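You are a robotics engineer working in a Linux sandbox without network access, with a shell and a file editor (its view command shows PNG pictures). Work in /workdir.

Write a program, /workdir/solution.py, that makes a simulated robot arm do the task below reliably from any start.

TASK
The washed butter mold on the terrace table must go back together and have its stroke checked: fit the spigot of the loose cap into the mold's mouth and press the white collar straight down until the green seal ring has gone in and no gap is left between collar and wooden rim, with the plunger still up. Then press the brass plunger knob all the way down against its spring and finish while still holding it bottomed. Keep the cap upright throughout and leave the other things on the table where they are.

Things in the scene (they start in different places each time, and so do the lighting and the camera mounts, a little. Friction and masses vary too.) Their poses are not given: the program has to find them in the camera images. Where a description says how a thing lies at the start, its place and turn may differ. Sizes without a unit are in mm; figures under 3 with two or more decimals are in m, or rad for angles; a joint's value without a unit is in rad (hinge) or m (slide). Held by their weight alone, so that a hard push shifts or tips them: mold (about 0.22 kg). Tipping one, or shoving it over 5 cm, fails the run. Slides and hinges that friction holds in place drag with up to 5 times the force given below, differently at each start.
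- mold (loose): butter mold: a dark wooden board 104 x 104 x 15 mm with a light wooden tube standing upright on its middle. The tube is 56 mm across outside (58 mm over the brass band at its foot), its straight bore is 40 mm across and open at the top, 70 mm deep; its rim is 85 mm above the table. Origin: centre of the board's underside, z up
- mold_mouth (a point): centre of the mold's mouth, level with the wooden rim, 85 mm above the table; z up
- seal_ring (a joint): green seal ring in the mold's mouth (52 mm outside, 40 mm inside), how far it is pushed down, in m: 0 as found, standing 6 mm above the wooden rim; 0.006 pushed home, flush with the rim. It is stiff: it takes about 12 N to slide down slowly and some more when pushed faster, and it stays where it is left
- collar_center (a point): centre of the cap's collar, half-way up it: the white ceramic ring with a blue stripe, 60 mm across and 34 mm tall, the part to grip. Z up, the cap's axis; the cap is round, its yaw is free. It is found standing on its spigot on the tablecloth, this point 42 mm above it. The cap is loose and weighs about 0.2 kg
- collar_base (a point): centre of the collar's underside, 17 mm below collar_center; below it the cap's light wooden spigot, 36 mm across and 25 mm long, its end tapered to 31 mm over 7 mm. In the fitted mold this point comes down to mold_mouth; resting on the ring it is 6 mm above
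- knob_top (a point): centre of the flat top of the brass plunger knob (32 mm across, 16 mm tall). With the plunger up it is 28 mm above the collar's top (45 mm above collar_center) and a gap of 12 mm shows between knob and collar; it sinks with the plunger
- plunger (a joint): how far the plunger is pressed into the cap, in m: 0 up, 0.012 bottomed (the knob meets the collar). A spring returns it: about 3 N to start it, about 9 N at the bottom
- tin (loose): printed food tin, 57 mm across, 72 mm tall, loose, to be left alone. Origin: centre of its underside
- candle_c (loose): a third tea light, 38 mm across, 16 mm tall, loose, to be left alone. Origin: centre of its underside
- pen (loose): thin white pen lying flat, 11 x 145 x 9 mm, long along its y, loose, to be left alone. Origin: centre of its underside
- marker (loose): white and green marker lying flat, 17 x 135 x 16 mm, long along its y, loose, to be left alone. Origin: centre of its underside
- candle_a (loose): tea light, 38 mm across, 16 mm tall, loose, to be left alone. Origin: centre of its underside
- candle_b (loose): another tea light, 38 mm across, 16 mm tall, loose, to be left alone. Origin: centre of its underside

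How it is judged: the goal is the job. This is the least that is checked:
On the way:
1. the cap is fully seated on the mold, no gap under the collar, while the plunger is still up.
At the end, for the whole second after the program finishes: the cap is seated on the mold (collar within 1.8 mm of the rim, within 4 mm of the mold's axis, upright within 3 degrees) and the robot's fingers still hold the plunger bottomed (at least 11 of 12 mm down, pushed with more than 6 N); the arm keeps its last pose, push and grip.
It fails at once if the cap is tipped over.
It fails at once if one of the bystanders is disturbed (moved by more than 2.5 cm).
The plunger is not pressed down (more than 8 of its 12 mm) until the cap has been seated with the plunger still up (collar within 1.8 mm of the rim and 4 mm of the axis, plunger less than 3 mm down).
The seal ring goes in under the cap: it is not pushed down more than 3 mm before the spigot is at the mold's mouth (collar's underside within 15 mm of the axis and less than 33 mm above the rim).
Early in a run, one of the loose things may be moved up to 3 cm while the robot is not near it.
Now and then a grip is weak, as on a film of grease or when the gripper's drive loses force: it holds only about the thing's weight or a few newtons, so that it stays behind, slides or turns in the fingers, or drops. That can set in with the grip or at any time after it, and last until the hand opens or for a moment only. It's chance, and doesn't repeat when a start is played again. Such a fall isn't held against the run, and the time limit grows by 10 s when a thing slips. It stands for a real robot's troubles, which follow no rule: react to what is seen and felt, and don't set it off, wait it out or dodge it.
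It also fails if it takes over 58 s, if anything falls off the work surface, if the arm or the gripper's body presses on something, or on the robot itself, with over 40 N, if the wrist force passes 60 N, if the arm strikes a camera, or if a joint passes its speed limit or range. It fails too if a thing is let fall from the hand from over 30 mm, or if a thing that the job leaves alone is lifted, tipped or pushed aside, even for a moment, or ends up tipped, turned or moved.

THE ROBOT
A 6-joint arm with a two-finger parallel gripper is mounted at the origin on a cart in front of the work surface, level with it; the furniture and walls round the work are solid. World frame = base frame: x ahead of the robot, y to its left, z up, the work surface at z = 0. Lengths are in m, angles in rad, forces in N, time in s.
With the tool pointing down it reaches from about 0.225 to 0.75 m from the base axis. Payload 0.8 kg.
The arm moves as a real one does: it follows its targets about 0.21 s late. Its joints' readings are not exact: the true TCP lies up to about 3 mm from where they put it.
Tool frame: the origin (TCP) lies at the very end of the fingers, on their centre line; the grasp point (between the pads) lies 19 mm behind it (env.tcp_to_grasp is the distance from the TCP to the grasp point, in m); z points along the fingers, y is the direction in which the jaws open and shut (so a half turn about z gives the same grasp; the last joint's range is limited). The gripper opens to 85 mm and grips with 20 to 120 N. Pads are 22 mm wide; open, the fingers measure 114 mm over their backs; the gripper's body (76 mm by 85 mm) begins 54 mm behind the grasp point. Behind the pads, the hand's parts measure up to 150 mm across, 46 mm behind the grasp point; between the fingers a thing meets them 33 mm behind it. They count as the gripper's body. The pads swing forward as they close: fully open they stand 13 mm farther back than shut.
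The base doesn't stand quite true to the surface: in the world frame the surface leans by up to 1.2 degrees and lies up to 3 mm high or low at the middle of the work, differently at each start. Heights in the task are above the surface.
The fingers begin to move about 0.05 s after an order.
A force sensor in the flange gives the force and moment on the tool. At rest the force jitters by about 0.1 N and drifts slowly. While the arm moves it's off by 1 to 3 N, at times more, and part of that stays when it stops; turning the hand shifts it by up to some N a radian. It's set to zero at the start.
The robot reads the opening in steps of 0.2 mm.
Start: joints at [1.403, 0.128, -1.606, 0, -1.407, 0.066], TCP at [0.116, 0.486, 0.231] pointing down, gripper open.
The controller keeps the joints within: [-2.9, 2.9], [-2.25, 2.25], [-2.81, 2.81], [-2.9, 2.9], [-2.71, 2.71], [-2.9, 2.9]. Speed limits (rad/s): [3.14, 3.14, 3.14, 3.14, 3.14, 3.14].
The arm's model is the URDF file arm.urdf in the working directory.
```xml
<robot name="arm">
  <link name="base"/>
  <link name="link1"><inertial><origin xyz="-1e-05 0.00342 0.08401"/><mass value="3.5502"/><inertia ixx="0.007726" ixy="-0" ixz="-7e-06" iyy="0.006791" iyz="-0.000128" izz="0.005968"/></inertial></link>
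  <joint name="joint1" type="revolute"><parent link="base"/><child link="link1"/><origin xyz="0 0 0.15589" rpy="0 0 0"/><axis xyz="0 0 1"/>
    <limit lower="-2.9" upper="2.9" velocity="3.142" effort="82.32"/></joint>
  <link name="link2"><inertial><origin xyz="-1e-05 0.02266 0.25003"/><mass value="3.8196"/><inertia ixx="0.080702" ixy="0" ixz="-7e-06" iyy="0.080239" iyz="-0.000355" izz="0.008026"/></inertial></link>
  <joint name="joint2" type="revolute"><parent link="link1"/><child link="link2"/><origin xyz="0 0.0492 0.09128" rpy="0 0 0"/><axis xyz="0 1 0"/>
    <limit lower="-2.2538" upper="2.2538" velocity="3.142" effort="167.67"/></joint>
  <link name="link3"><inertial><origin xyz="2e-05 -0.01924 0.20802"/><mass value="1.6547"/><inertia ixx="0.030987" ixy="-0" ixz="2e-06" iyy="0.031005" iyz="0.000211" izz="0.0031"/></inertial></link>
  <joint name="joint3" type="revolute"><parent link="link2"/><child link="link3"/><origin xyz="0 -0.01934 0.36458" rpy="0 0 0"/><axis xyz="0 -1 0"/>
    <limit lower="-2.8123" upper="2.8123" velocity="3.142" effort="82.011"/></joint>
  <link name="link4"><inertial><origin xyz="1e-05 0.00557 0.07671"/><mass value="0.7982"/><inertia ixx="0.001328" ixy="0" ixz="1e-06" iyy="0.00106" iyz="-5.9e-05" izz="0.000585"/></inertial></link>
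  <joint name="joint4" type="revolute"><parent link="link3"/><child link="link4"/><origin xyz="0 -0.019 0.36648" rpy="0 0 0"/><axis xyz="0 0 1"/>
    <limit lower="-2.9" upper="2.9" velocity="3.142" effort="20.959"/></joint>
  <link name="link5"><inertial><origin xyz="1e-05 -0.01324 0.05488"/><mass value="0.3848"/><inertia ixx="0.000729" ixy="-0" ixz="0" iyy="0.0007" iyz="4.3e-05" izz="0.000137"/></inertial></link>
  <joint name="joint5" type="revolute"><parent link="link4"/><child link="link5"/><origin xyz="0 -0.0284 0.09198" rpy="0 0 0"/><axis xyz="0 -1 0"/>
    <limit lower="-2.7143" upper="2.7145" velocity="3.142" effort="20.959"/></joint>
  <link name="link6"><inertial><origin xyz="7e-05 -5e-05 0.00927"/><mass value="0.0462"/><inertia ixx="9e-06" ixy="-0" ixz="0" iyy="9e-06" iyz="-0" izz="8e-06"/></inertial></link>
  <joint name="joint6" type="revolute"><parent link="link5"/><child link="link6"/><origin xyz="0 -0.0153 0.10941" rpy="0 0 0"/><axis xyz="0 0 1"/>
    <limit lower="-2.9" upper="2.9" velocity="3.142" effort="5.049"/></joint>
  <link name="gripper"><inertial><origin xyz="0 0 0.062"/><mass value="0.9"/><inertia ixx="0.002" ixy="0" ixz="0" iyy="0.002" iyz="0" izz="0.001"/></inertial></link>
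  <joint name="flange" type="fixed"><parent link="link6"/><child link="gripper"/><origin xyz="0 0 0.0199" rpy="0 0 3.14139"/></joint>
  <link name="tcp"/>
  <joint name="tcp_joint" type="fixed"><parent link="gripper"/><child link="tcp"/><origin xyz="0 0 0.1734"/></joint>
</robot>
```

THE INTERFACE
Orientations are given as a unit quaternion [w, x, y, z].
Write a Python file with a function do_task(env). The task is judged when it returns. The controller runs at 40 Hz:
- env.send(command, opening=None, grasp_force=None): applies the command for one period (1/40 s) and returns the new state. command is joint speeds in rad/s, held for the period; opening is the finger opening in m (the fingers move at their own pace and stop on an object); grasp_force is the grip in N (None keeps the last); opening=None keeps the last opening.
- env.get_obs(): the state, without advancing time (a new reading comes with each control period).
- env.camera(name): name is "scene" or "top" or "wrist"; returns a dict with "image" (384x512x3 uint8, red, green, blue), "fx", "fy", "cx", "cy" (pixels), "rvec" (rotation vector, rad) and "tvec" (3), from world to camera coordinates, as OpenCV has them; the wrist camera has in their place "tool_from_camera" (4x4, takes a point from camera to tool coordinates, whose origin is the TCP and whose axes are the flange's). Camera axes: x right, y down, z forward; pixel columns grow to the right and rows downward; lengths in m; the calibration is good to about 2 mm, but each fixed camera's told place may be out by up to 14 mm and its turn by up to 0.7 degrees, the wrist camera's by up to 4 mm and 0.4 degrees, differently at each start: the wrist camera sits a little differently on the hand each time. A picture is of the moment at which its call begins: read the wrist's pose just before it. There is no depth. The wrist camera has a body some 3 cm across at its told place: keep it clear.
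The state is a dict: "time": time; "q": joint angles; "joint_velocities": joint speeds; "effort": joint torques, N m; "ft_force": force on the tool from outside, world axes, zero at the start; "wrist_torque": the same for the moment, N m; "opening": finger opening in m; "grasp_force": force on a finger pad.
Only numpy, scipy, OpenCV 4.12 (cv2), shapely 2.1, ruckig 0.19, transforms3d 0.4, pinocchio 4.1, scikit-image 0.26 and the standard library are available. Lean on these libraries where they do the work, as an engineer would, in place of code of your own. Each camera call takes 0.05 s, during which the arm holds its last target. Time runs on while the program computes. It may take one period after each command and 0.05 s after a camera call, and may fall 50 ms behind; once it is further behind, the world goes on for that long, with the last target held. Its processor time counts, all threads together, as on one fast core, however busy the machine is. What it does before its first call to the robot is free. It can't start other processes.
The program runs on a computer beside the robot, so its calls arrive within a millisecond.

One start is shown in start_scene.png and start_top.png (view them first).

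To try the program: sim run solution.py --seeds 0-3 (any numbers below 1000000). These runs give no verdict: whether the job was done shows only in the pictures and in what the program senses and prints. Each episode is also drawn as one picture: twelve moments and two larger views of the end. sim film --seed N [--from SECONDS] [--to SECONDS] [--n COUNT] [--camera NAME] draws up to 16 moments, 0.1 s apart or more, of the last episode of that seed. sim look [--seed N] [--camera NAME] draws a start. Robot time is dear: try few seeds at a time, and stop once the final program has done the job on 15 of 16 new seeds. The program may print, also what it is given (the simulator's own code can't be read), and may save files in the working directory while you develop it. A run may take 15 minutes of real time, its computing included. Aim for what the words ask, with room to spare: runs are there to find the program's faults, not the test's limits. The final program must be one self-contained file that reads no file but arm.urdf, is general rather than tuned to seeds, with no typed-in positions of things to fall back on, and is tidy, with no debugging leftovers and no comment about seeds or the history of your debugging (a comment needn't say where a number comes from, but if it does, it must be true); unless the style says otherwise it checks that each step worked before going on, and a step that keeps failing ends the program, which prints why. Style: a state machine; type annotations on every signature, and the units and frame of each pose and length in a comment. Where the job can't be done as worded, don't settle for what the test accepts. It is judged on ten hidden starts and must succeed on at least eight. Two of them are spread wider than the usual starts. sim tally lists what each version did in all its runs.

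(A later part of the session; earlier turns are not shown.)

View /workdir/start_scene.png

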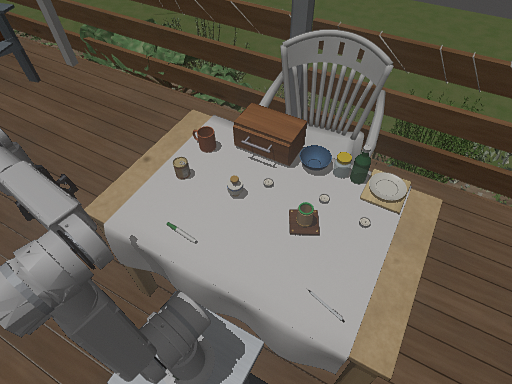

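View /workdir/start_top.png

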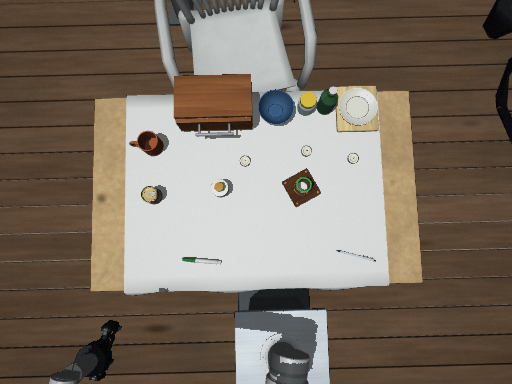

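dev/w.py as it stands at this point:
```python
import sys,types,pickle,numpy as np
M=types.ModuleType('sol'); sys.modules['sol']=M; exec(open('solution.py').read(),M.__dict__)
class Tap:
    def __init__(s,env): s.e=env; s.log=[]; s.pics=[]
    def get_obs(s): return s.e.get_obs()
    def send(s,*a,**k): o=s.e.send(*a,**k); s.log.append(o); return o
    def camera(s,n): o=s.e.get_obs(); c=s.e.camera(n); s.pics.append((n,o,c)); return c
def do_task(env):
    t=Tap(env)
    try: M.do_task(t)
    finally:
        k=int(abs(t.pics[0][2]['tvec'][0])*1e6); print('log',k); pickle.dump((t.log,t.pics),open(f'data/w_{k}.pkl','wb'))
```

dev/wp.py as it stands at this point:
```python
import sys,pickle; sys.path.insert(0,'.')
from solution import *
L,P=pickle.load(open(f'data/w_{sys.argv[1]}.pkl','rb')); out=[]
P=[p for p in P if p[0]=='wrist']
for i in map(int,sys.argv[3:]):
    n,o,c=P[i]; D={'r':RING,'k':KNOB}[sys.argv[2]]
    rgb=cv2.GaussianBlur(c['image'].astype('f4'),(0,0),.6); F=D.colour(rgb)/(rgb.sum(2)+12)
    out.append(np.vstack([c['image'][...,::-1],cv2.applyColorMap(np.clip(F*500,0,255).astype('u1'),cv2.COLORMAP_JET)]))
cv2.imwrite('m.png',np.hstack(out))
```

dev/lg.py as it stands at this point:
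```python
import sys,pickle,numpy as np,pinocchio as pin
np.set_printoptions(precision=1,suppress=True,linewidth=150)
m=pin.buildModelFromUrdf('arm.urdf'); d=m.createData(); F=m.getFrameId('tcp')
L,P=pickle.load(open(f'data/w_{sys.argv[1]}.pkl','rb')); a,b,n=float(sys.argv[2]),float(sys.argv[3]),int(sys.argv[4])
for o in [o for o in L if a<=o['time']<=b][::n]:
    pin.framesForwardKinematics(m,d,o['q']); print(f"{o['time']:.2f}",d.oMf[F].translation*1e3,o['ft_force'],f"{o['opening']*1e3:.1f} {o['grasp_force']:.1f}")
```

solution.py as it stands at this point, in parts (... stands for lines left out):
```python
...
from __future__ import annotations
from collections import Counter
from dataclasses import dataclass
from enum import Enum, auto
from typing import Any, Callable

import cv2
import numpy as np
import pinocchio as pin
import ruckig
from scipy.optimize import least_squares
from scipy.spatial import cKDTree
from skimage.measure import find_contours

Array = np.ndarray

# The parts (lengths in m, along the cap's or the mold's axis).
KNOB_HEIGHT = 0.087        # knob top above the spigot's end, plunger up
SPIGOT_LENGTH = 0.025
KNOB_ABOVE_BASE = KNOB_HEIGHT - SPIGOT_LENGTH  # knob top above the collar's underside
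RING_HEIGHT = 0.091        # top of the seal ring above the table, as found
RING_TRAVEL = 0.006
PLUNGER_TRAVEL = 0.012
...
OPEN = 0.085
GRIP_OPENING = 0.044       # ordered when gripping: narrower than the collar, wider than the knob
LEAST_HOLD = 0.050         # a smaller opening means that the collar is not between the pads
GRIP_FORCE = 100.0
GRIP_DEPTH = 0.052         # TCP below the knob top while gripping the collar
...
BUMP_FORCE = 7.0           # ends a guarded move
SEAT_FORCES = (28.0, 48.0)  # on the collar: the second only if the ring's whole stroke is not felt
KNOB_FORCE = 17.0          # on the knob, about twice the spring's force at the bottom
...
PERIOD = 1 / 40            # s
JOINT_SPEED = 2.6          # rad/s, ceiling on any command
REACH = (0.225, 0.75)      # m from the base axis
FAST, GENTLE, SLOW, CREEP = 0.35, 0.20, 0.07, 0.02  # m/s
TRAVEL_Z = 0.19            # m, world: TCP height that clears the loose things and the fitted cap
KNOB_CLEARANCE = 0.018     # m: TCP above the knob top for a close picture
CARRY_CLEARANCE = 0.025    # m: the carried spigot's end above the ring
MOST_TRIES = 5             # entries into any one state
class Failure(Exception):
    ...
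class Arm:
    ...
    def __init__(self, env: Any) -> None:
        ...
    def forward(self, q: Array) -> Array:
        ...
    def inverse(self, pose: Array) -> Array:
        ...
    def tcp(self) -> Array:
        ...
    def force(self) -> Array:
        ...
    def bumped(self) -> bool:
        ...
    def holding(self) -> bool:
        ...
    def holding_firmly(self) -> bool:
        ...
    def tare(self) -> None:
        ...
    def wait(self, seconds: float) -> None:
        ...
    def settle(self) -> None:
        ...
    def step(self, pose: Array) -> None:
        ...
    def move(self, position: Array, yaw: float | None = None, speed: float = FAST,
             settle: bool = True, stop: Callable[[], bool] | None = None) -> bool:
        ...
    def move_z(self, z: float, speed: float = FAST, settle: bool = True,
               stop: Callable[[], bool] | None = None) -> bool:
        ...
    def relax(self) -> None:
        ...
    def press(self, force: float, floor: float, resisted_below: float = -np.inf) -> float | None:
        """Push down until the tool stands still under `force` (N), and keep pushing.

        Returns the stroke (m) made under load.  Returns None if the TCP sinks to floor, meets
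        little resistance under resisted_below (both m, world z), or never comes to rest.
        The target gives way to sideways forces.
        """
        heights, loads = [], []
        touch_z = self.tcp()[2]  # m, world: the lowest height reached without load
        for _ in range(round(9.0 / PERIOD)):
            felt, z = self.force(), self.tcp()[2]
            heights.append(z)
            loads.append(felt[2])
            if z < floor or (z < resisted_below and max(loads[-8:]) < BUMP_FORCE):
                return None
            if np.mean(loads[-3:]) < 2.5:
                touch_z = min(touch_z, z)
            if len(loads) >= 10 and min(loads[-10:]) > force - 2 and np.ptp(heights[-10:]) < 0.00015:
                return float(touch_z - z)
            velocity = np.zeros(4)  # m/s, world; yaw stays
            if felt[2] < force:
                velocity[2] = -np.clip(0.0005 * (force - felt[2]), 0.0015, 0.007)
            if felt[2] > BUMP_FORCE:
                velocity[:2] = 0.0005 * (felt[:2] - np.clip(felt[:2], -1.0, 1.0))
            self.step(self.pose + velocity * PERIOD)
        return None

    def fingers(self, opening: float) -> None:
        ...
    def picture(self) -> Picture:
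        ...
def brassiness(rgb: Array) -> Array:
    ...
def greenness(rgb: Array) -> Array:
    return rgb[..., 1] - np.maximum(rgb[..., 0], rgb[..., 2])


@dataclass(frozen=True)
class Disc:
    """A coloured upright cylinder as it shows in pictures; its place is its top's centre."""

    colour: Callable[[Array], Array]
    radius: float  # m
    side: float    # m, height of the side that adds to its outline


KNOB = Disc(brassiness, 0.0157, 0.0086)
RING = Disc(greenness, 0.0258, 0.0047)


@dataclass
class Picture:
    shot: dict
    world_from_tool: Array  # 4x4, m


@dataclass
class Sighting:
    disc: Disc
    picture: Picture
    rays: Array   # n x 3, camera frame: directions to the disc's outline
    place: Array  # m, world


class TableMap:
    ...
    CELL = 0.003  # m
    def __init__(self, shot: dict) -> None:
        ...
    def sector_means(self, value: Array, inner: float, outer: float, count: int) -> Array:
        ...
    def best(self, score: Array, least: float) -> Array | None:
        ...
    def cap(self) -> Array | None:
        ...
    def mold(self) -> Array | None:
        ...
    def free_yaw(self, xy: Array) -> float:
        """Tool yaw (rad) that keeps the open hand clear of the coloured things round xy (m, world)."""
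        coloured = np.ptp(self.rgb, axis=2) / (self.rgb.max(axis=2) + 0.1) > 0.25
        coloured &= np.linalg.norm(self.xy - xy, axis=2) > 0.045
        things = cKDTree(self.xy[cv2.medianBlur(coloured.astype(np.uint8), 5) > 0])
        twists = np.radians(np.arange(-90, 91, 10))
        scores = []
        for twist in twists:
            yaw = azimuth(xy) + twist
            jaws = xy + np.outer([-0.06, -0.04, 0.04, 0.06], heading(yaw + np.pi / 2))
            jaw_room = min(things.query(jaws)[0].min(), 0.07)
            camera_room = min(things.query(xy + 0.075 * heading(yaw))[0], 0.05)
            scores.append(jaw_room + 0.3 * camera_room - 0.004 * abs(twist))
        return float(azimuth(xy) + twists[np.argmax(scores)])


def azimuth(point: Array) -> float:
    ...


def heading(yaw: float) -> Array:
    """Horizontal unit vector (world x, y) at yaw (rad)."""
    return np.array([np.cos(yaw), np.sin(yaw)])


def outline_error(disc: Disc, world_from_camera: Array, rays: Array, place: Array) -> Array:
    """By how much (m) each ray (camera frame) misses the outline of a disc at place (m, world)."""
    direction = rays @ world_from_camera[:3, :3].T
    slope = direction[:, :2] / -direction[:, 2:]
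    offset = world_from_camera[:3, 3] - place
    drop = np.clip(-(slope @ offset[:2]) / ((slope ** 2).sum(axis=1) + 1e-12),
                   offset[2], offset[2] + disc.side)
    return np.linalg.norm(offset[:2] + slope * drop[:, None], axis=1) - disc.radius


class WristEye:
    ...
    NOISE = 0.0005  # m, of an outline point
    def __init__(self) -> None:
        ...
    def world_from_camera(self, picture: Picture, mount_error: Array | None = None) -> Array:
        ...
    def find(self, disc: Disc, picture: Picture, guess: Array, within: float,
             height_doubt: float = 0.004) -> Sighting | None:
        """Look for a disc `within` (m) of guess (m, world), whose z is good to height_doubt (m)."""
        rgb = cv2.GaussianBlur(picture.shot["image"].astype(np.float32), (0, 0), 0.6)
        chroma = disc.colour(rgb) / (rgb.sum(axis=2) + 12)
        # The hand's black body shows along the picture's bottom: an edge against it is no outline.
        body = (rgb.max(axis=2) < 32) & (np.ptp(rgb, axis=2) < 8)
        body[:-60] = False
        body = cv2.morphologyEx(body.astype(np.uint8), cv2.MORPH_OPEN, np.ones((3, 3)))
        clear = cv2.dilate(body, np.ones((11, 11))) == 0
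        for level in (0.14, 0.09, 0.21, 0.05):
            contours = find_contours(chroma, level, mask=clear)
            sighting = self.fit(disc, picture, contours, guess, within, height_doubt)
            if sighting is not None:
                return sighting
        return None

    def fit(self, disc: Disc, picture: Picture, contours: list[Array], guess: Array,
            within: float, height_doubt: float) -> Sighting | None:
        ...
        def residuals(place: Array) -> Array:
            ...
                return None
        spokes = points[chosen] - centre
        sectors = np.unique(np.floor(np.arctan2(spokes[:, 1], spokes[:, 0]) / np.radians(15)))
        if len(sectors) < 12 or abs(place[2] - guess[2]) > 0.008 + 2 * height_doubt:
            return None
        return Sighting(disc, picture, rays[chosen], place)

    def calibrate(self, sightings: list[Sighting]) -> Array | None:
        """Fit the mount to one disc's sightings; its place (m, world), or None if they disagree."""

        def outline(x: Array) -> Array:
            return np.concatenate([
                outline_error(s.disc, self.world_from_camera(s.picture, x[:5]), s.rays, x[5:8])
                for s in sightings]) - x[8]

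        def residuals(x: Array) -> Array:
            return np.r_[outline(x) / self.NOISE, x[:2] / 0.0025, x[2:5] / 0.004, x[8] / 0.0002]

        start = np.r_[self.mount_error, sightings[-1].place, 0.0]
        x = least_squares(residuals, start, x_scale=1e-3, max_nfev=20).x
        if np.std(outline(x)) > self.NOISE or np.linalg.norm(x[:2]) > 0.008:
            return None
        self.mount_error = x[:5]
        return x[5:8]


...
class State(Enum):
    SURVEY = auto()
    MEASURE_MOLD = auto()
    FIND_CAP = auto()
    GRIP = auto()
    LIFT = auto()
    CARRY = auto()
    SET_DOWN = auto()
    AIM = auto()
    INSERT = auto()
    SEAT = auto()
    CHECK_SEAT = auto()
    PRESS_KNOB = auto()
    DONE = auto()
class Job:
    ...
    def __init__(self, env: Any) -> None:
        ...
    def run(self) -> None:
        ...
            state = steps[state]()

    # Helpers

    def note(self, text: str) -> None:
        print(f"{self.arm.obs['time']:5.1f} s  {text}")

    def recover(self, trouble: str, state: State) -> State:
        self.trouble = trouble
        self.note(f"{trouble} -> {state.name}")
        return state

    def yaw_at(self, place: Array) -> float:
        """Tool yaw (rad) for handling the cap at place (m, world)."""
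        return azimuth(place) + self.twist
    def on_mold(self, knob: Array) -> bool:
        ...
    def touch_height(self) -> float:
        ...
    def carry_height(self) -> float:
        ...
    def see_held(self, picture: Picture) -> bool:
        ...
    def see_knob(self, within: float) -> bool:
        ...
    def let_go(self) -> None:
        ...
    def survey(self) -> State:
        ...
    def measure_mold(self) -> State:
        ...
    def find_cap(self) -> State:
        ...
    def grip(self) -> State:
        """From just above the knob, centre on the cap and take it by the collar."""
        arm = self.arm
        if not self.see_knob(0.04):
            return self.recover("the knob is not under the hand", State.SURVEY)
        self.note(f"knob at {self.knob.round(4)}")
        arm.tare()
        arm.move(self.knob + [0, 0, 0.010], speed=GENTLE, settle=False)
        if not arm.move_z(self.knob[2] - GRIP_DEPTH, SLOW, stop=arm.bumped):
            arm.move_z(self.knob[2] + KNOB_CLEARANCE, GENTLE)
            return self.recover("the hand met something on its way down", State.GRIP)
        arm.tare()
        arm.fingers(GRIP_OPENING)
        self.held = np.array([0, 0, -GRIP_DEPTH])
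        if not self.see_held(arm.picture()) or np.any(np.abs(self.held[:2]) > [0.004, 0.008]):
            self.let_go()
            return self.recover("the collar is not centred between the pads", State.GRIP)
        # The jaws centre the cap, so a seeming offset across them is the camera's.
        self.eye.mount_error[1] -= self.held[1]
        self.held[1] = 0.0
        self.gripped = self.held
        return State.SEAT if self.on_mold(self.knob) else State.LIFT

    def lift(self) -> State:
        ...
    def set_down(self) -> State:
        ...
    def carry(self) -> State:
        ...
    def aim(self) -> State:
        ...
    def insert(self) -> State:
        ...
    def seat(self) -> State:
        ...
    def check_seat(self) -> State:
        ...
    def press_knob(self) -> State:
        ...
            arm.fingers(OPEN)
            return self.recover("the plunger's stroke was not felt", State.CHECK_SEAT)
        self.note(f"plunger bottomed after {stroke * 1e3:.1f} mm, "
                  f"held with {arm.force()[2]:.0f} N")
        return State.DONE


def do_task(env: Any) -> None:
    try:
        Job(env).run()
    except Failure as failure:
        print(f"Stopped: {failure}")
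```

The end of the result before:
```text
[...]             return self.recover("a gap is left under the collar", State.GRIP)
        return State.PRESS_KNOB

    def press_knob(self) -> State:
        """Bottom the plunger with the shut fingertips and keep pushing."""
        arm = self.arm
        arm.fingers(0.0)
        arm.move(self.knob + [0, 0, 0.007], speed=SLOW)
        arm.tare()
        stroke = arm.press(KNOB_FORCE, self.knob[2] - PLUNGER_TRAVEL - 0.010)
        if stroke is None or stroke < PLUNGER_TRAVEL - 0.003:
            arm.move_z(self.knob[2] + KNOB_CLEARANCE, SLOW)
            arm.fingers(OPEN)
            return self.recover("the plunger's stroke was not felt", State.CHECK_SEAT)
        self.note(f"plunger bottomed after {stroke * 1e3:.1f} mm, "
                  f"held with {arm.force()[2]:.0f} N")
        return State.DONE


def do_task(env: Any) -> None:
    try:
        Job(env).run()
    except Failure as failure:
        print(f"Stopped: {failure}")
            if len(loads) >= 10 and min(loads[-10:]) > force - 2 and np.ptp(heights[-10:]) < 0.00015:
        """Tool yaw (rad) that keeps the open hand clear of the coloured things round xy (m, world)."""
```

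```bash
cd /workdir; python - <<'E'
exec(open('dev/ed.py').read())
rep('''            if len(loads) >= 10 and min(loads[-10:]) > force - 2 and np.ptp(heights[-10:]) < 0.00015:
''','''            still = len(heights) >= 10 and np.ptp(heights[-10:]) < 0.00015
            if still and min(loads[-10:]) > force - 2:
''')
rep("that keeps the open hand clear of the coloured things round xy","that keeps the open hand clear of coloured things near xy")
rep("heights, loads = [], []","heights, loads = [], []  # m, world z of the TCP; N, upward")
rep('''KNOB = Disc(''','''# Radii and sides as fitted to wrist pictures; they are a little under the parts' nominal sizes.
KNOB = Disc(''')
rep('''        # The jaws centre''','''        # The jaws centre''')
rep('''def do_task(env: Any) -> None:
''','''def do_task(env: Any) -> None:
    """Do the job, or print why it had to stop."""
''')
rep('''    def recover(self, trouble: str, state: State) -> State:
''','''    def recover(self, trouble: str, state: State) -> State:
        """Report a failed check and pass on the state that deals with it."""
''')
save()
E
sim run solution.py --seeds 100-107
```

```text
seed 100: ran (29.75 s, 0.07 s of it while the program computed)
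  peaks (forces smoothed over 0.04 s; joint_speed as a share of its limit): {'wrist_N': 26.78, 'joint_speed': 0.67}
  printed:
      6.2 s  ring at [ 0.5528 -0.0932  0.0912]
      8.9 s  knob at [0.5747 0.1869 0.0847]
     14.9 s  ring seen 0.5 mm from its place, cap slid -0.1 mm
     21.2 s  ring pushed 6.0 mm, stopped under 29 N
     23.2 s  gap under the collar looks like -1.1 mm
     28.4 s  plunger bottomed after 12.0 mm, held with 18 N
seed 101: ran (30.34 s, 0.07 s of it while the program computed)
  peaks (forces smoothed over 0.04 s; joint_speed as a share of its limit): {'wrist_N': 26.53, 'joint_speed': 0.63}
  printed:
      5.7 s  ring at [0.5431 0.199  0.0915]
      8.9 s  knob at [ 0.5458 -0.2033  0.0865]
     15.5 s  ring seen 0.8 mm from its place, cap slid -0.0 mm
     21.7 s  ring pushed 6.0 mm, stopped under 28 N
     23.6 s  gap under the collar looks like -0.9 mm
     29.0 s  plunger bottomed after 12.0 mm, held with 19 N
seed 102: ran (29.21 s, 0.06 s of it while the program computed)
  peaks (forces smoothed over 0.04 s; joint_speed as a share of its limit): {'wrist_N': 29.32, 'joint_speed': 0.69}
  printed:
      6.3 s  ring at [ 0.4447 -0.1498  0.0828]
      9.1 s  knob at [0.4128 0.0855 0.0808]
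     15.0 s  ring seen 0.3 mm from its place, cap slid 0.1 mm
     21.3 s  ring pushed 6.0 mm, stopped under 31 N
     23.2 s  gap under the collar looks like -0.4 mm
     27.9 s  plunger bottomed after 11.8 mm, held with 19 N
seed 103: ran (31.25 s, 0.07 s of it while the program computed)
  peaks (forces smoothed over 0.04 s; joint_speed as a share of its limit): {'wrist_N': 24.71, 'joint_speed': 0.63}
  printed:
      3.3 s  the mold moved between pictures -> MEASURE_MOLD
      7.8 s  ring at [0.6194 0.1774 0.0923]
     11.0 s  knob at [ 0.496  -0.0875  0.0808]
     16.9 s  ring seen 1.2 mm from its place, cap slid 0.1 mm
     23.3 s  ring pushed 6.0 mm, stopped under 26 N
     25.2 s  gap under the collar looks like -4.8 mm
     29.9 s  plunger bottomed after 12.2 mm, held with 18 N
seed 104: ran (30.03 s, 0.08 s of it while the program computed)
  peaks (forces smoothed over 0.04 s; joint_speed as a share of its limit): {'wrist_N': 27.35, 'joint_speed': 0.63}
  printed:
      6.1 s  ring at [ 0.5861 -0.1074  0.0893]
      9.1 s  knob at [0.515  0.2216 0.0858]
     15.3 s  ring seen 0.1 mm from its place, cap slid -0.0 mm
     21.6 s  ring pushed 6.0 mm, stopped under 29 N
     23.6 s  gap under the collar looks like -1.9 mm
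     28.7 s  plunger bottomed after 11.7 mm, held with 18 N
seed 105: ran (29.65 s, 0.07 s of it while the program computed)
  peaks (forces smoothed over 0.04 s; joint_speed as a share of its limit): {'wrist_N': 27.95, 'joint_speed': 0.63}
  printed:
      6.0 s  ring at [ 0.5547 -0.0491  0.0941]
      8.9 s  knob at [0.4485 0.1569 0.0893]
     14.7 s  ring seen 0.7 mm from its place, cap slid 0.0 mm
     21.1 s  ring pushed 6.0 mm, stopped under 29 N
     23.0 s  gap under the collar looks like -0.5 mm
     28.4 s  plunger bottomed after 12.1 mm, held with 17 N
seed 106: ran (35.99 s, 0.09 s of it while the program computed)
  peaks (forces smoothed over 0.04 s; joint_speed as a share of its limit): {'wrist_N': 24.77, 'joint_speed': 0.63}
  printed:
      6.1 s  ring at [0.6697 0.0809 0.0956]
      9.2 s  knob at [ 0.5688 -0.2211  0.0719]
     13.3 s  the collar is not centred between the pads -> GRIP
     13.3 s  knob at [ 0.5736 -0.2248  0.08  ]
     19.6 s  ring seen 24.4 mm from its place, cap slid 0.5 mm
     19.6 s  the mold has moved -> CARRY
     20.3 s  ring seen 0.3 mm from its place, cap slid 0.3 mm
     27.5 s  ring pushed 6.2 mm, stopped under 27 N
     29.4 s  gap under the collar looks like -2.5 mm
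     34.7 s  plunger bottomed after 12.2 mm, held with 17 N
seed 107: ran (30.95 s, 0.07 s of it while the program computed)
  peaks (forces smoothed over 0.04 s; joint_speed as a share of its limit): {'wrist_N': 27.39, 'joint_speed': 0.63}
  printed:
      6.6 s  ring at [ 0.5385 -0.2361  0.0924]
      9.8 s  knob at [0.4311 0.1464 0.0835]
     16.4 s  ring seen 0.4 mm from its place, cap slid 0.2 mm
     22.7 s  ring pushed 6.0 mm, stopped under 28 N
     24.6 s  gap under the collar looks like -1.6 mm
     29.6 s  plunger bottomed after 12.2 mm, held with 18 N
seed 100 drawn, picture: /workdir/pics/film_25_100.png
seed 101 drawn, picture: /workdir/pics/film_25_101.png
seed 102 drawn, picture: /workdir/pics/film_25_102.png
seed 103 drawn, picture: /workdir/pics/film_25_103.png
seed 104 drawn, picture: /workdir/pics/film_25_104.png
seed 105 drawn, picture: /workdir/pics/film_25_105.png
seed 106 drawn, picture: /workdir/pics/film_25_106.png
seed 107 drawn, picture: /workdir/pics/film_25_107.png
8 run
```

```bash
cd /workdir; sim run dev/w.py --seeds 103; sim run dev/w.py --seeds 106
```

```text
seed 103: ran (31.85 s, 0.05 s of it while the program computed)
  peaks (forces smoothed over 0.04 s; joint_speed as a share of its limit): {'wrist_N': 25.07, 'joint_speed': 0.63}
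  printed:
      3.3 s  the mold moved between pictures -> MEASURE_MOLD
      7.8 s  ring at [0.6194 0.1774 0.0925]
     10.9 s  knob at [ 0.4958 -0.0875  0.0805]
     16.9 s  ring seen 1.3 mm from its place, cap slid 0.1 mm
     23.7 s  ring pushed 6.0 mm, stopped under 27 N
     25.6 s  gap under the collar looks like -4.4 mm
     30.6 s  plunger bottomed after 12.1 mm, held with 17 N
    log 81914
seed 103 drawn, picture: /workdir/pics/film_26_103.png
1 run
seed 106: ran (46.04 s, 0.07 s of it while the program computed)
  peaks (forces smoothed over 0.04 s; joint_speed as a share of its limit): {'wrist_N': 24.81, 'joint_speed': 0.63}
  printed:
      6.0 s  ring at [0.6697 0.0809 0.0956]
      9.2 s  knob at [ 0.5687 -0.2211  0.0719]
     13.3 s  the collar is not centred between the pads -> GRIP
     13.3 s  knob at [ 0.5735 -0.2249  0.08  ]
     16.5 s  the cap slipped on lifting -> SET_DOWN
     19.5 s  knob at [ 0.5705 -0.225   0.0733]
     23.6 s  the collar is not centred between the pads -> GRIP
     23.6 s  knob at [ 0.5747 -0.2281  0.0806]
     29.8 s  ring seen 24.4 mm from its place, cap slid 0.3 mm
     29.8 s  the mold has moved -> CARRY
     30.6 s  ring seen 0.3 mm from its place, cap slid 0.4 mm
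     37.6 s  ring pushed 5.8 mm, stopped under 26 N
     39.6 s  gap under the collar looks like -2.9 mm
     44.7 s  plunger bottomed after 12.1 mm, held with 17 N
    log 36260
seed 106 drawn, picture: /workdir/pics/film_27_106.png
1 run
```

```bash
cd /workdir; python dev/wp.py 36260 k 3 4 5 6; cp m.png m0.png; python dev/wp.py 81914 k 5 6 11 12; cp m.png m1.png; python dev/lg.py 36260 10 13 5
```

View /workdir/m0.png

View /workdir/m1.png

```text
10.02 [ 569.  -221.1   80.9] [ 6.1 -5.6  0.9] 85.4 0.0
10.14 [ 569.  -221.1   76.2] [ 6.  -5.3  1.4] 85.4 0.0
10.27 [ 568.8 -221.1   68.6] [ 5.3 -5.1  0.9] 85.4 0.0
10.39 [ 568.7 -221.    60.1] [ 5.7 -6.1  1.2] 85.4 0.0
10.52 [ 568.7 -221.    51.6] [ 5.5 -5.3  0.8] 85.4 0.0
10.64 [ 568.7 -221.    42.9] [ 5.4 -4.9  0.5] 85.4 0.0
10.77 [ 568.7 -221.    34.3] [ 5.7 -6.   0.7] 85.4 0.0
10.89 [ 568.6 -221.    26.6] [ 5.2 -6.3  0.6] 85.4 0.0
11.02 [ 568.5 -221.    22.1] [ 5.3 -5.9  0.4] 85.4 0.0
11.14 [ 568.7 -221.    20.7] [ 5.3 -5.9  1.1] 85.4 0.0
11.27 [ 568.8 -221.1   20.3] [ 5.5 -6.   0.9] 85.4 0.0
11.39 [ 568.8 -221.    20.2] [ 5.5 -5.9  0.7] 79.9 0.0
11.52 [ 568.8 -221.    20. ] [ 5.5 -6.2  0.8] 62.6 0.0
11.64 [ 569.4 -221.9   20.6] [ 6.2 -5.9  5.6] 57.4 105.1
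11.82 [ 569.4 -221.9   20.7] [ 6.3 -6.3  5.9] 57.4 105.1
11.94 [ 569.2 -221.8   20.4] [ 5.3 -5.5 -1.3] 60.0 2.2
12.07 [ 568.5 -221.5   19.7] [ 5.1 -5.4  0.2] 77.0 0.0
12.19 [ 568.9 -221.7   20.1] [ 5.1 -4.8  0.9] 85.0 0.0
12.32 [ 569.1 -221.8   20.3] [ 4.8 -5.3  0.2] 85.0 0.0
12.44 [ 568.9 -221.7   20.8] [ 5.5 -5.4 -0.1] 85.0 0.0
12.57 [ 568.5 -221.6   27.5] [ 5.4 -5.8  0.1] 85.0 0.0
12.69 [ 569.  -221.8   44.9] [ 6.2 -6.1  0.7] 85.0 0.0
12.82 [ 569.9 -222.    67.7] [ 4.9 -5.5  0.5] 85.0 0.0
12.94 [ 570.3 -222.2   87.4] [ 5.4 -5.4  0.5] 85.0 0.0
```

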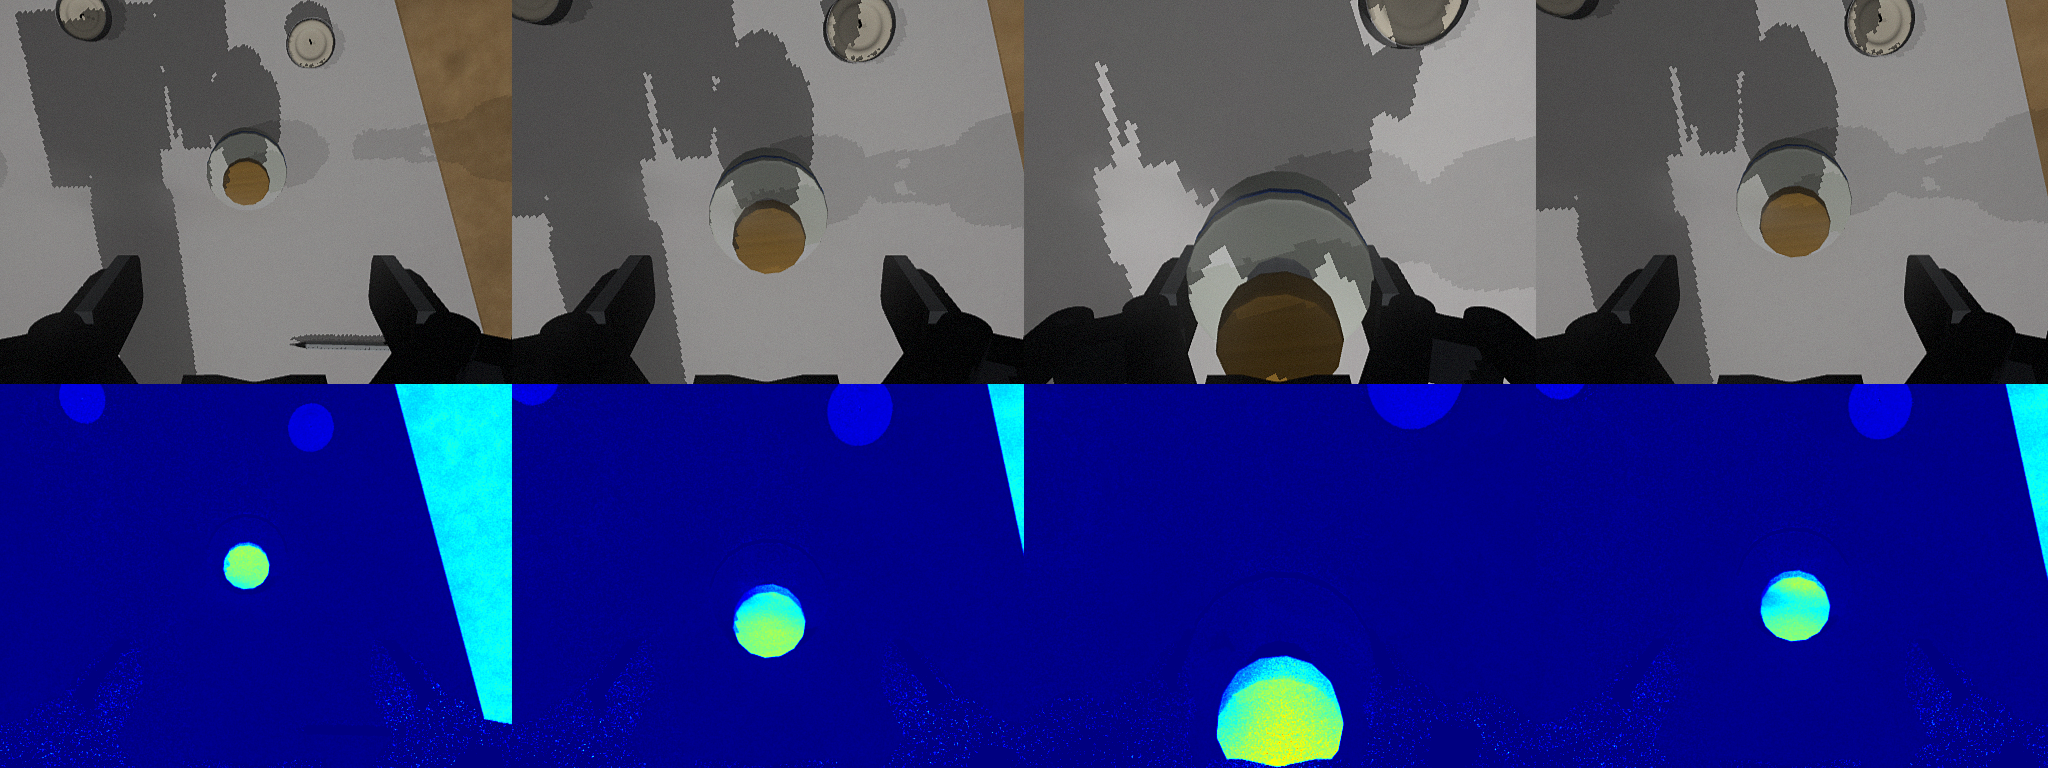

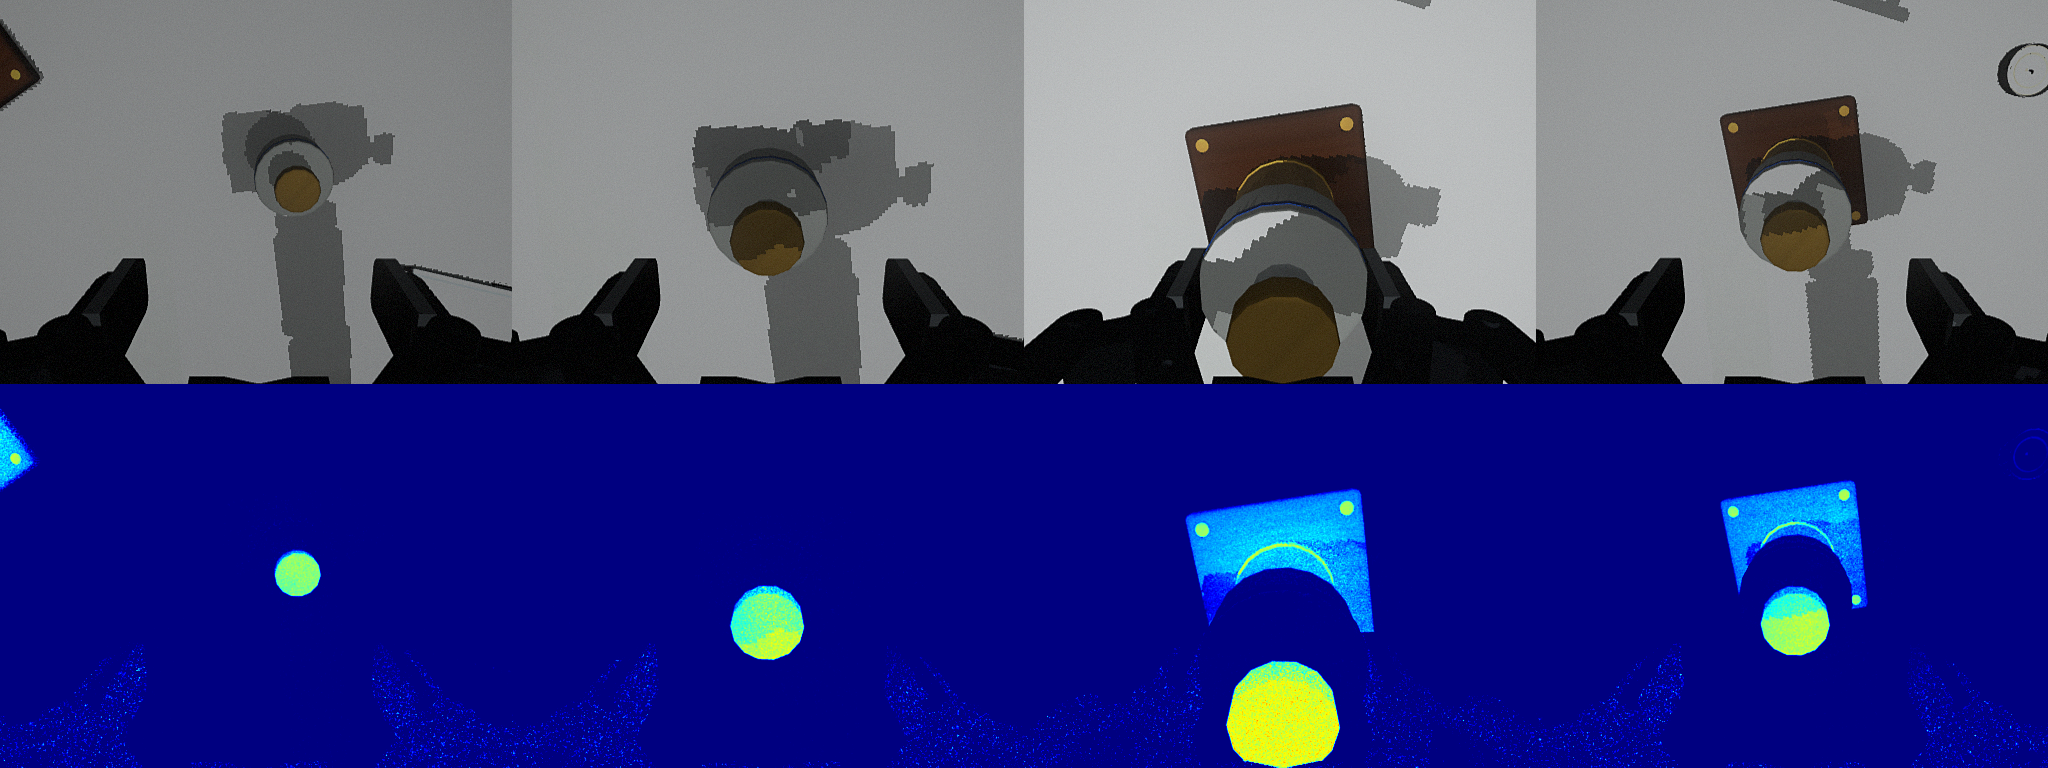

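```bash
cd /workdir; cp solution.py dev/v1.py; grep -n "def find" -A62 solution.py | head -70 >/dev/null; python - <<'E'
exec(open('dev/ed.py').read())
a=s.index("        for level in (0.14, 0.09"); b=s.index("    def calibrate(")
s=s[:a]+'''        # Haze and tinted light shift the colours, so several levels compete for the fullest outline.
        sightings = [self.fit(disc, picture, *edge_points(chroma, level, clear), guess, within,
                              height_doubt) for level in (0.06, 0.10, 0.16)]
        return max((s for s in sightings if s is not None), key=lambda s: s.coverage, default=None)

    def fit(self, disc: Disc, picture: Picture, pixels: Array, normals: Array, guess: Array,
            within: float, height_doubt: float) -> Sighting | None:
        """Let the edge points (pixels, with inward normals) vote for a centre and fit the outline."""
        shot, camera = picture.shot, self.world_from_camera(picture)

        def project(pixel: Array) -> tuple[Array, Array]:
            """Rays (camera frame) and where they meet the guessed level (m, world x and y)."""
            ray = np.c_[(pixel - [shot["cx"], shot["cy"]]) / [shot["fx"], shot["fy"]],
                        np.ones(len(pixel))]
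            way = ray @ camera[:3, :3].T
            return ray, camera[:2, 3] + way[:, :2] / way[:, 2:] * (guess[2] - camera[2, 3])

        rays, points = project(pixels)
        inward = project(pixels + normals)[1] - points
        votes = points + disc.radius * inward / (np.linalg.norm(inward, axis=1)[:, None] + 1e-12)
        near = votes[np.linalg.norm(votes - guess[:2], axis=1) < within]  # m, world x and y
        if len(near) < 20:
            return None
        centre = near[np.argmax(cKDTree(near).query_ball_point(near, 0.005, return_length=True))]
        chosen = np.linalg.norm(votes - centre, axis=1) < 0.008

        def residuals(place: Array) -> Array:
            return np.r_[outline_error(disc, camera, rays[chosen], place) / self.NOISE,
                         (place[2] - guess[2]) / height_doubt]

        place = np.r_[centre, guess[2]]  # m, world
        for band in (5.0, 2.5, 1.2):
            place = least_squares(residuals, place, loss="cauchy", x_scale=1e-3, max_nfev=25).x
            chosen = np.abs(outline_error(disc, camera, rays, place)) < band * self.NOISE
            if chosen.sum() < 20:
                return None
        spokes = points[chosen] - centre
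        sectors = np.floor(np.arctan2(spokes[:, 1], spokes[:, 0]) / (2 * np.pi) * 48)
        coverage = len(np.unique(sectors)) / 48
        if coverage < 0.48 or abs(place[2] - guess[2]) > 0.008 + 2 * height_doubt:
            return None
        return Sighting(disc, picture, rays[chosen], place, coverage)

'''+s[b:]
rep('''    place: Array  # m, world

''','''    place: Array  # m, world
    coverage: float  # share of the outline that was found

''')
rep('''def outline_error(''','''def edge_points(value: Array, level: float, mask: Array) -> tuple[Array, Array]:
    """Edges of the patches above level: pixels (column, row) and unit normals pointing inward.

    Each point is moved to where the value rises most steeply, so it hardly depends on the level.
    """
    contours = [c[:, ::-1] for c in find_contours(value, level, mask=mask) if len(c) > 80]
    if not contours:
        return np.empty((0, 2)), np.empty((0, 2))
    pixels = np.vstack([c[::3] for c in contours])
    along = np.vstack([(np.roll(c, -10, axis=0) - np.roll(c, 10, axis=0))[::3] for c in contours])
    normals = along[:, ::-1] * [-1, 1] / (np.linalg.norm(along, axis=1)[:, None] + 1e-9)
    offsets = np.linspace(-2.5, 2.5, 11)  # pixels
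    samples = pixels[:, None] + offsets[:, None] * normals[:, None]
    profile = map_coordinates(value, [samples[..., 1], samples[..., 0]], order=1, mode="nearest")
    weight = np.maximum(np.gradient(profile, axis=1), 0) ** 2 + 1e-12
    return pixels + (weight @ offsets / weight.sum(axis=1))[:, None] * normals, normals


def outline_error(''')
rep("from scipy.optimize","from scipy.ndimage import map_coordinates\nfrom scipy.optimize")
save()
E
cat > dev/t4.py <<'E'
import sys,pickle,glob,time,importlib; sys.path[:0]=['.','dev']
import numpy as np
for f in sorted(glob.glob('data/w_*')):
  L,P=pickle.load(open(f,'rb')); print(f)
  for name in sys.argv[1:]:
    S=importlib.import_module(name)
    class E:
        def get_obs(s): return L[0]
    arm=S.Arm(E()); eye=S.WristEye(); out=''; t=time.process_time(); n=0
    for cam,o,c in P:
        if cam!='wrist': continue
        W=arm.forward(o['q']); p=S.Picture(c,W); x=W[:3,3]; hold=.05<o['opening']<.065; n+=1
        r=eye.find(S.RING,p,np.r_[x[:2],.091],.09,.006)
        if r: out+=f' R{r.place[2]*1e3:.1f}'
        if hold:
            k=eye.find(S.KNOB,p,x+[0,0,.049],.025,.008); out+=f' h{(k.place[2]-x[2])*1e3:.1f}({k.place[2]*1e3:.0f})' if k else ' hX'
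        elif not r:
            k=eye.find(S.KNOB,p,np.r_[x[:2],.084],.09,.006) or eye.find(S.KNOB,p,np.r_[x[:2],.148],.04,.006); out+=f' K{k.place[2]*1e3:.1f}' if k else ' KX'
    print('  ',name[:3],out[:230],f'{(time.process_time()-t)/n:.2f}')
E
OMP_NUM_THREADS=1 python dev/t4.py v1 solution
```

```text
data/w_36260.pkl
   v1  R91.1 R92.6 R92.6 K74.5 K71.8 h63.1(84) K79.9 h55.1(84) h47.2(84) h46.5(84) h51.6(84) K73.3 h61.7(84) K80.5 h54.7(84) h54.7(92) R92.0 h54.4(207) R92.4 h54.3(204) h54.6(159) h54.2(148) K99.0 0.07
   sol  R93.1 R94.1 R93.4 K78.1 K83.2 h63.6(84) K82.6 h55.5(84) h48.1(85) h47.4(85) h52.1(85) K83.0 h62.4(84) K82.8 h55.1(84) h55.0(92) R93.3 h55.1(208) R93.5 h55.1(205) h55.1(160) h55.2(149) K148.0 0.09
data/w_47987.pkl
   v1  R92.9 R93.9 R93.8 K88.0 K90.4 h52.5(92) h44.3(92) h44.0(92) h46.7(92) K90.4 h52.4(92) h52.4(100) R93.6 h52.4(208) h52.4(161) h52.5(150) K148.6 0.08
   sol  R93.1 R94.2 R93.6 K86.5 K89.8 h52.3(92) h44.1(92) h43.8(92) h46.5(92) K89.7 h52.3(92) h52.2(100) R94.8 h52.2(208) h52.2(160) h52.3(150) K147.9 0.09
data/w_55920.pkl
   v1  R92.5 R94.1 R92.7 R94.4 R94.1 K81.0 K82.8 h51.7(84) h51.6(92) K82.9 K84.6 h51.8(85) h51.8(94) R93.5 h51.9(209) h51.9(160) h52.0(151) K149.0 0.07
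   sol  R93.3 R94.4 R93.5 R95.0 R94.1 K79.3 K82.3 h51.5(83) h51.4(92) K81.0 K84.1 h51.6(85) h51.5(94) R94.4 h51.7(209) h51.8(160) h51.8(150) K148.5 0.08
data/w_74677.pkl
   v1  R90.1 R90.5 R90.4 K80.2 K80.3 h51.8(81) h51.7(90) R89.8 h51.5(205) h51.7(158) h51.8(147) K146.2 0.07
   sol  R90.4 R91.1 R90.5 K78.6 K79.7 h51.6(81) h51.5(90) R90.5 h51.3(204) h51.4(157) h51.6(147) K79.7 0.08
data/w_75642.pkl
   v1  R90.4 R91.8 R91.7 K84.0 K86.0 h51.4(87) h51.4(95) R91.4 h51.5(206) R91.2 h51.5(204) R91.3 h51.5(178) R91.1 h51.5(203) R91.1 h51.4(203) h51.5(158) h51.6(148) K66.2 0.07
   sol  R90.6 R92.3 R91.5 K81.2 K85.0 h51.1(86) h51.1(95) R92.2 h51.1(206) R92.2 h51.1(203) h51.2(178) R92.1 h51.1(203) R92.0 h51.1(203) h51.1(158) h51.2(148) K95.2 0.09
data/w_81914.pkl
   v1  R85.6 R87.3 R85.3 R88.5 R88.4 K70.1 K80.3 h53.3(83) h53.2(91) R88.0 h53.2(204) h53.2(154) h53.3(145) K139.4 0.07
   sol  R88.6 R88.8 R88.2 R89.3 R88.9 K74.0 K81.6 h53.1(82) h53.2(91) R88.6 h53.1(204) h53.1(154) h53.2(145) K143.4 0.08
data/w_85214.pkl
   v1  R87.8 R88.9 R87.7 K76.9 K78.2 h51.7(79) h51.6(87) R88.3 h51.6(206) h51.6(157) h51.7(144) K143.3 0.07
   sol  R88.6 R89.6 R87.6 K74.8 K77.5 h51.5(79) h51.4(87) R89.2 h51.6(206) h51.4(157) h51.5(144) K142.7 0.09
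data/w_89132.pkl
   v1  R89.3 R91.3 R90.2 K80.4 K84.7 h52.1(86) h51.9(95) h51.9(95) h51.9(93) K84.7 h52.1(86) h52.0(95) R91.0 h52.0(211) h51.9(164) h52.0(148) K98.5 h51.6(148) h51.5(148) K94.9 h51.5(148) h51.6(148) h51.7(148) K94.8 0.07
   sol  R90.8 R92.2 R91.1 K80.3 K85.3 h51.8(86) h51.8(94) h51.7(95) h51.9(93) K85.2 h52.2(86) h51.9(95) R91.9 h52.0(211) h51.9(164) h51.9(148) K75.2 h51.5(148) h51.5(148) K71.7 h51.5(148) h51.6(148) h51.7(148) K146.2 0.08
data/w_91259.pkl
   v1  R86.4 R89.6 R88.3 K74.1 K84.8 h53.3(88) h53.2(96) R89.1 h53.0(204) K148.6 K144.6 K87.7 K146.7 h52.5(149) h65.7(149) K145.8 h52.9(148) h53.0(145) h53.2(145) K142.6 0.08
   sol  R88.6 R90.2 R89.5 K83.8 K87.2 h53.6(88) h53.5(96) R89.8 h53.6(205) K149.5 K147.8 K148.0 K148.1 h52.2(148) h65.2(148) K147.3 h53.3(148) h53.4(146) h53.5(145) K143.9 0.10
data/w_94225.pkl
   v1  R85.0 R86.1 R85.6 K85.6 K87.9 h50.9(88) h50.9(96) R85.8 h50.8(201) h50.8(153) h51.0(143) K75.7 0.06
   sol  R86.0 R87.3 R85.4 K84.1 K87.2 h50.6(88) h50.6(96) R86.8 h50.5(200) h50.5(152) h50.7(142) K141.2 0.08
```

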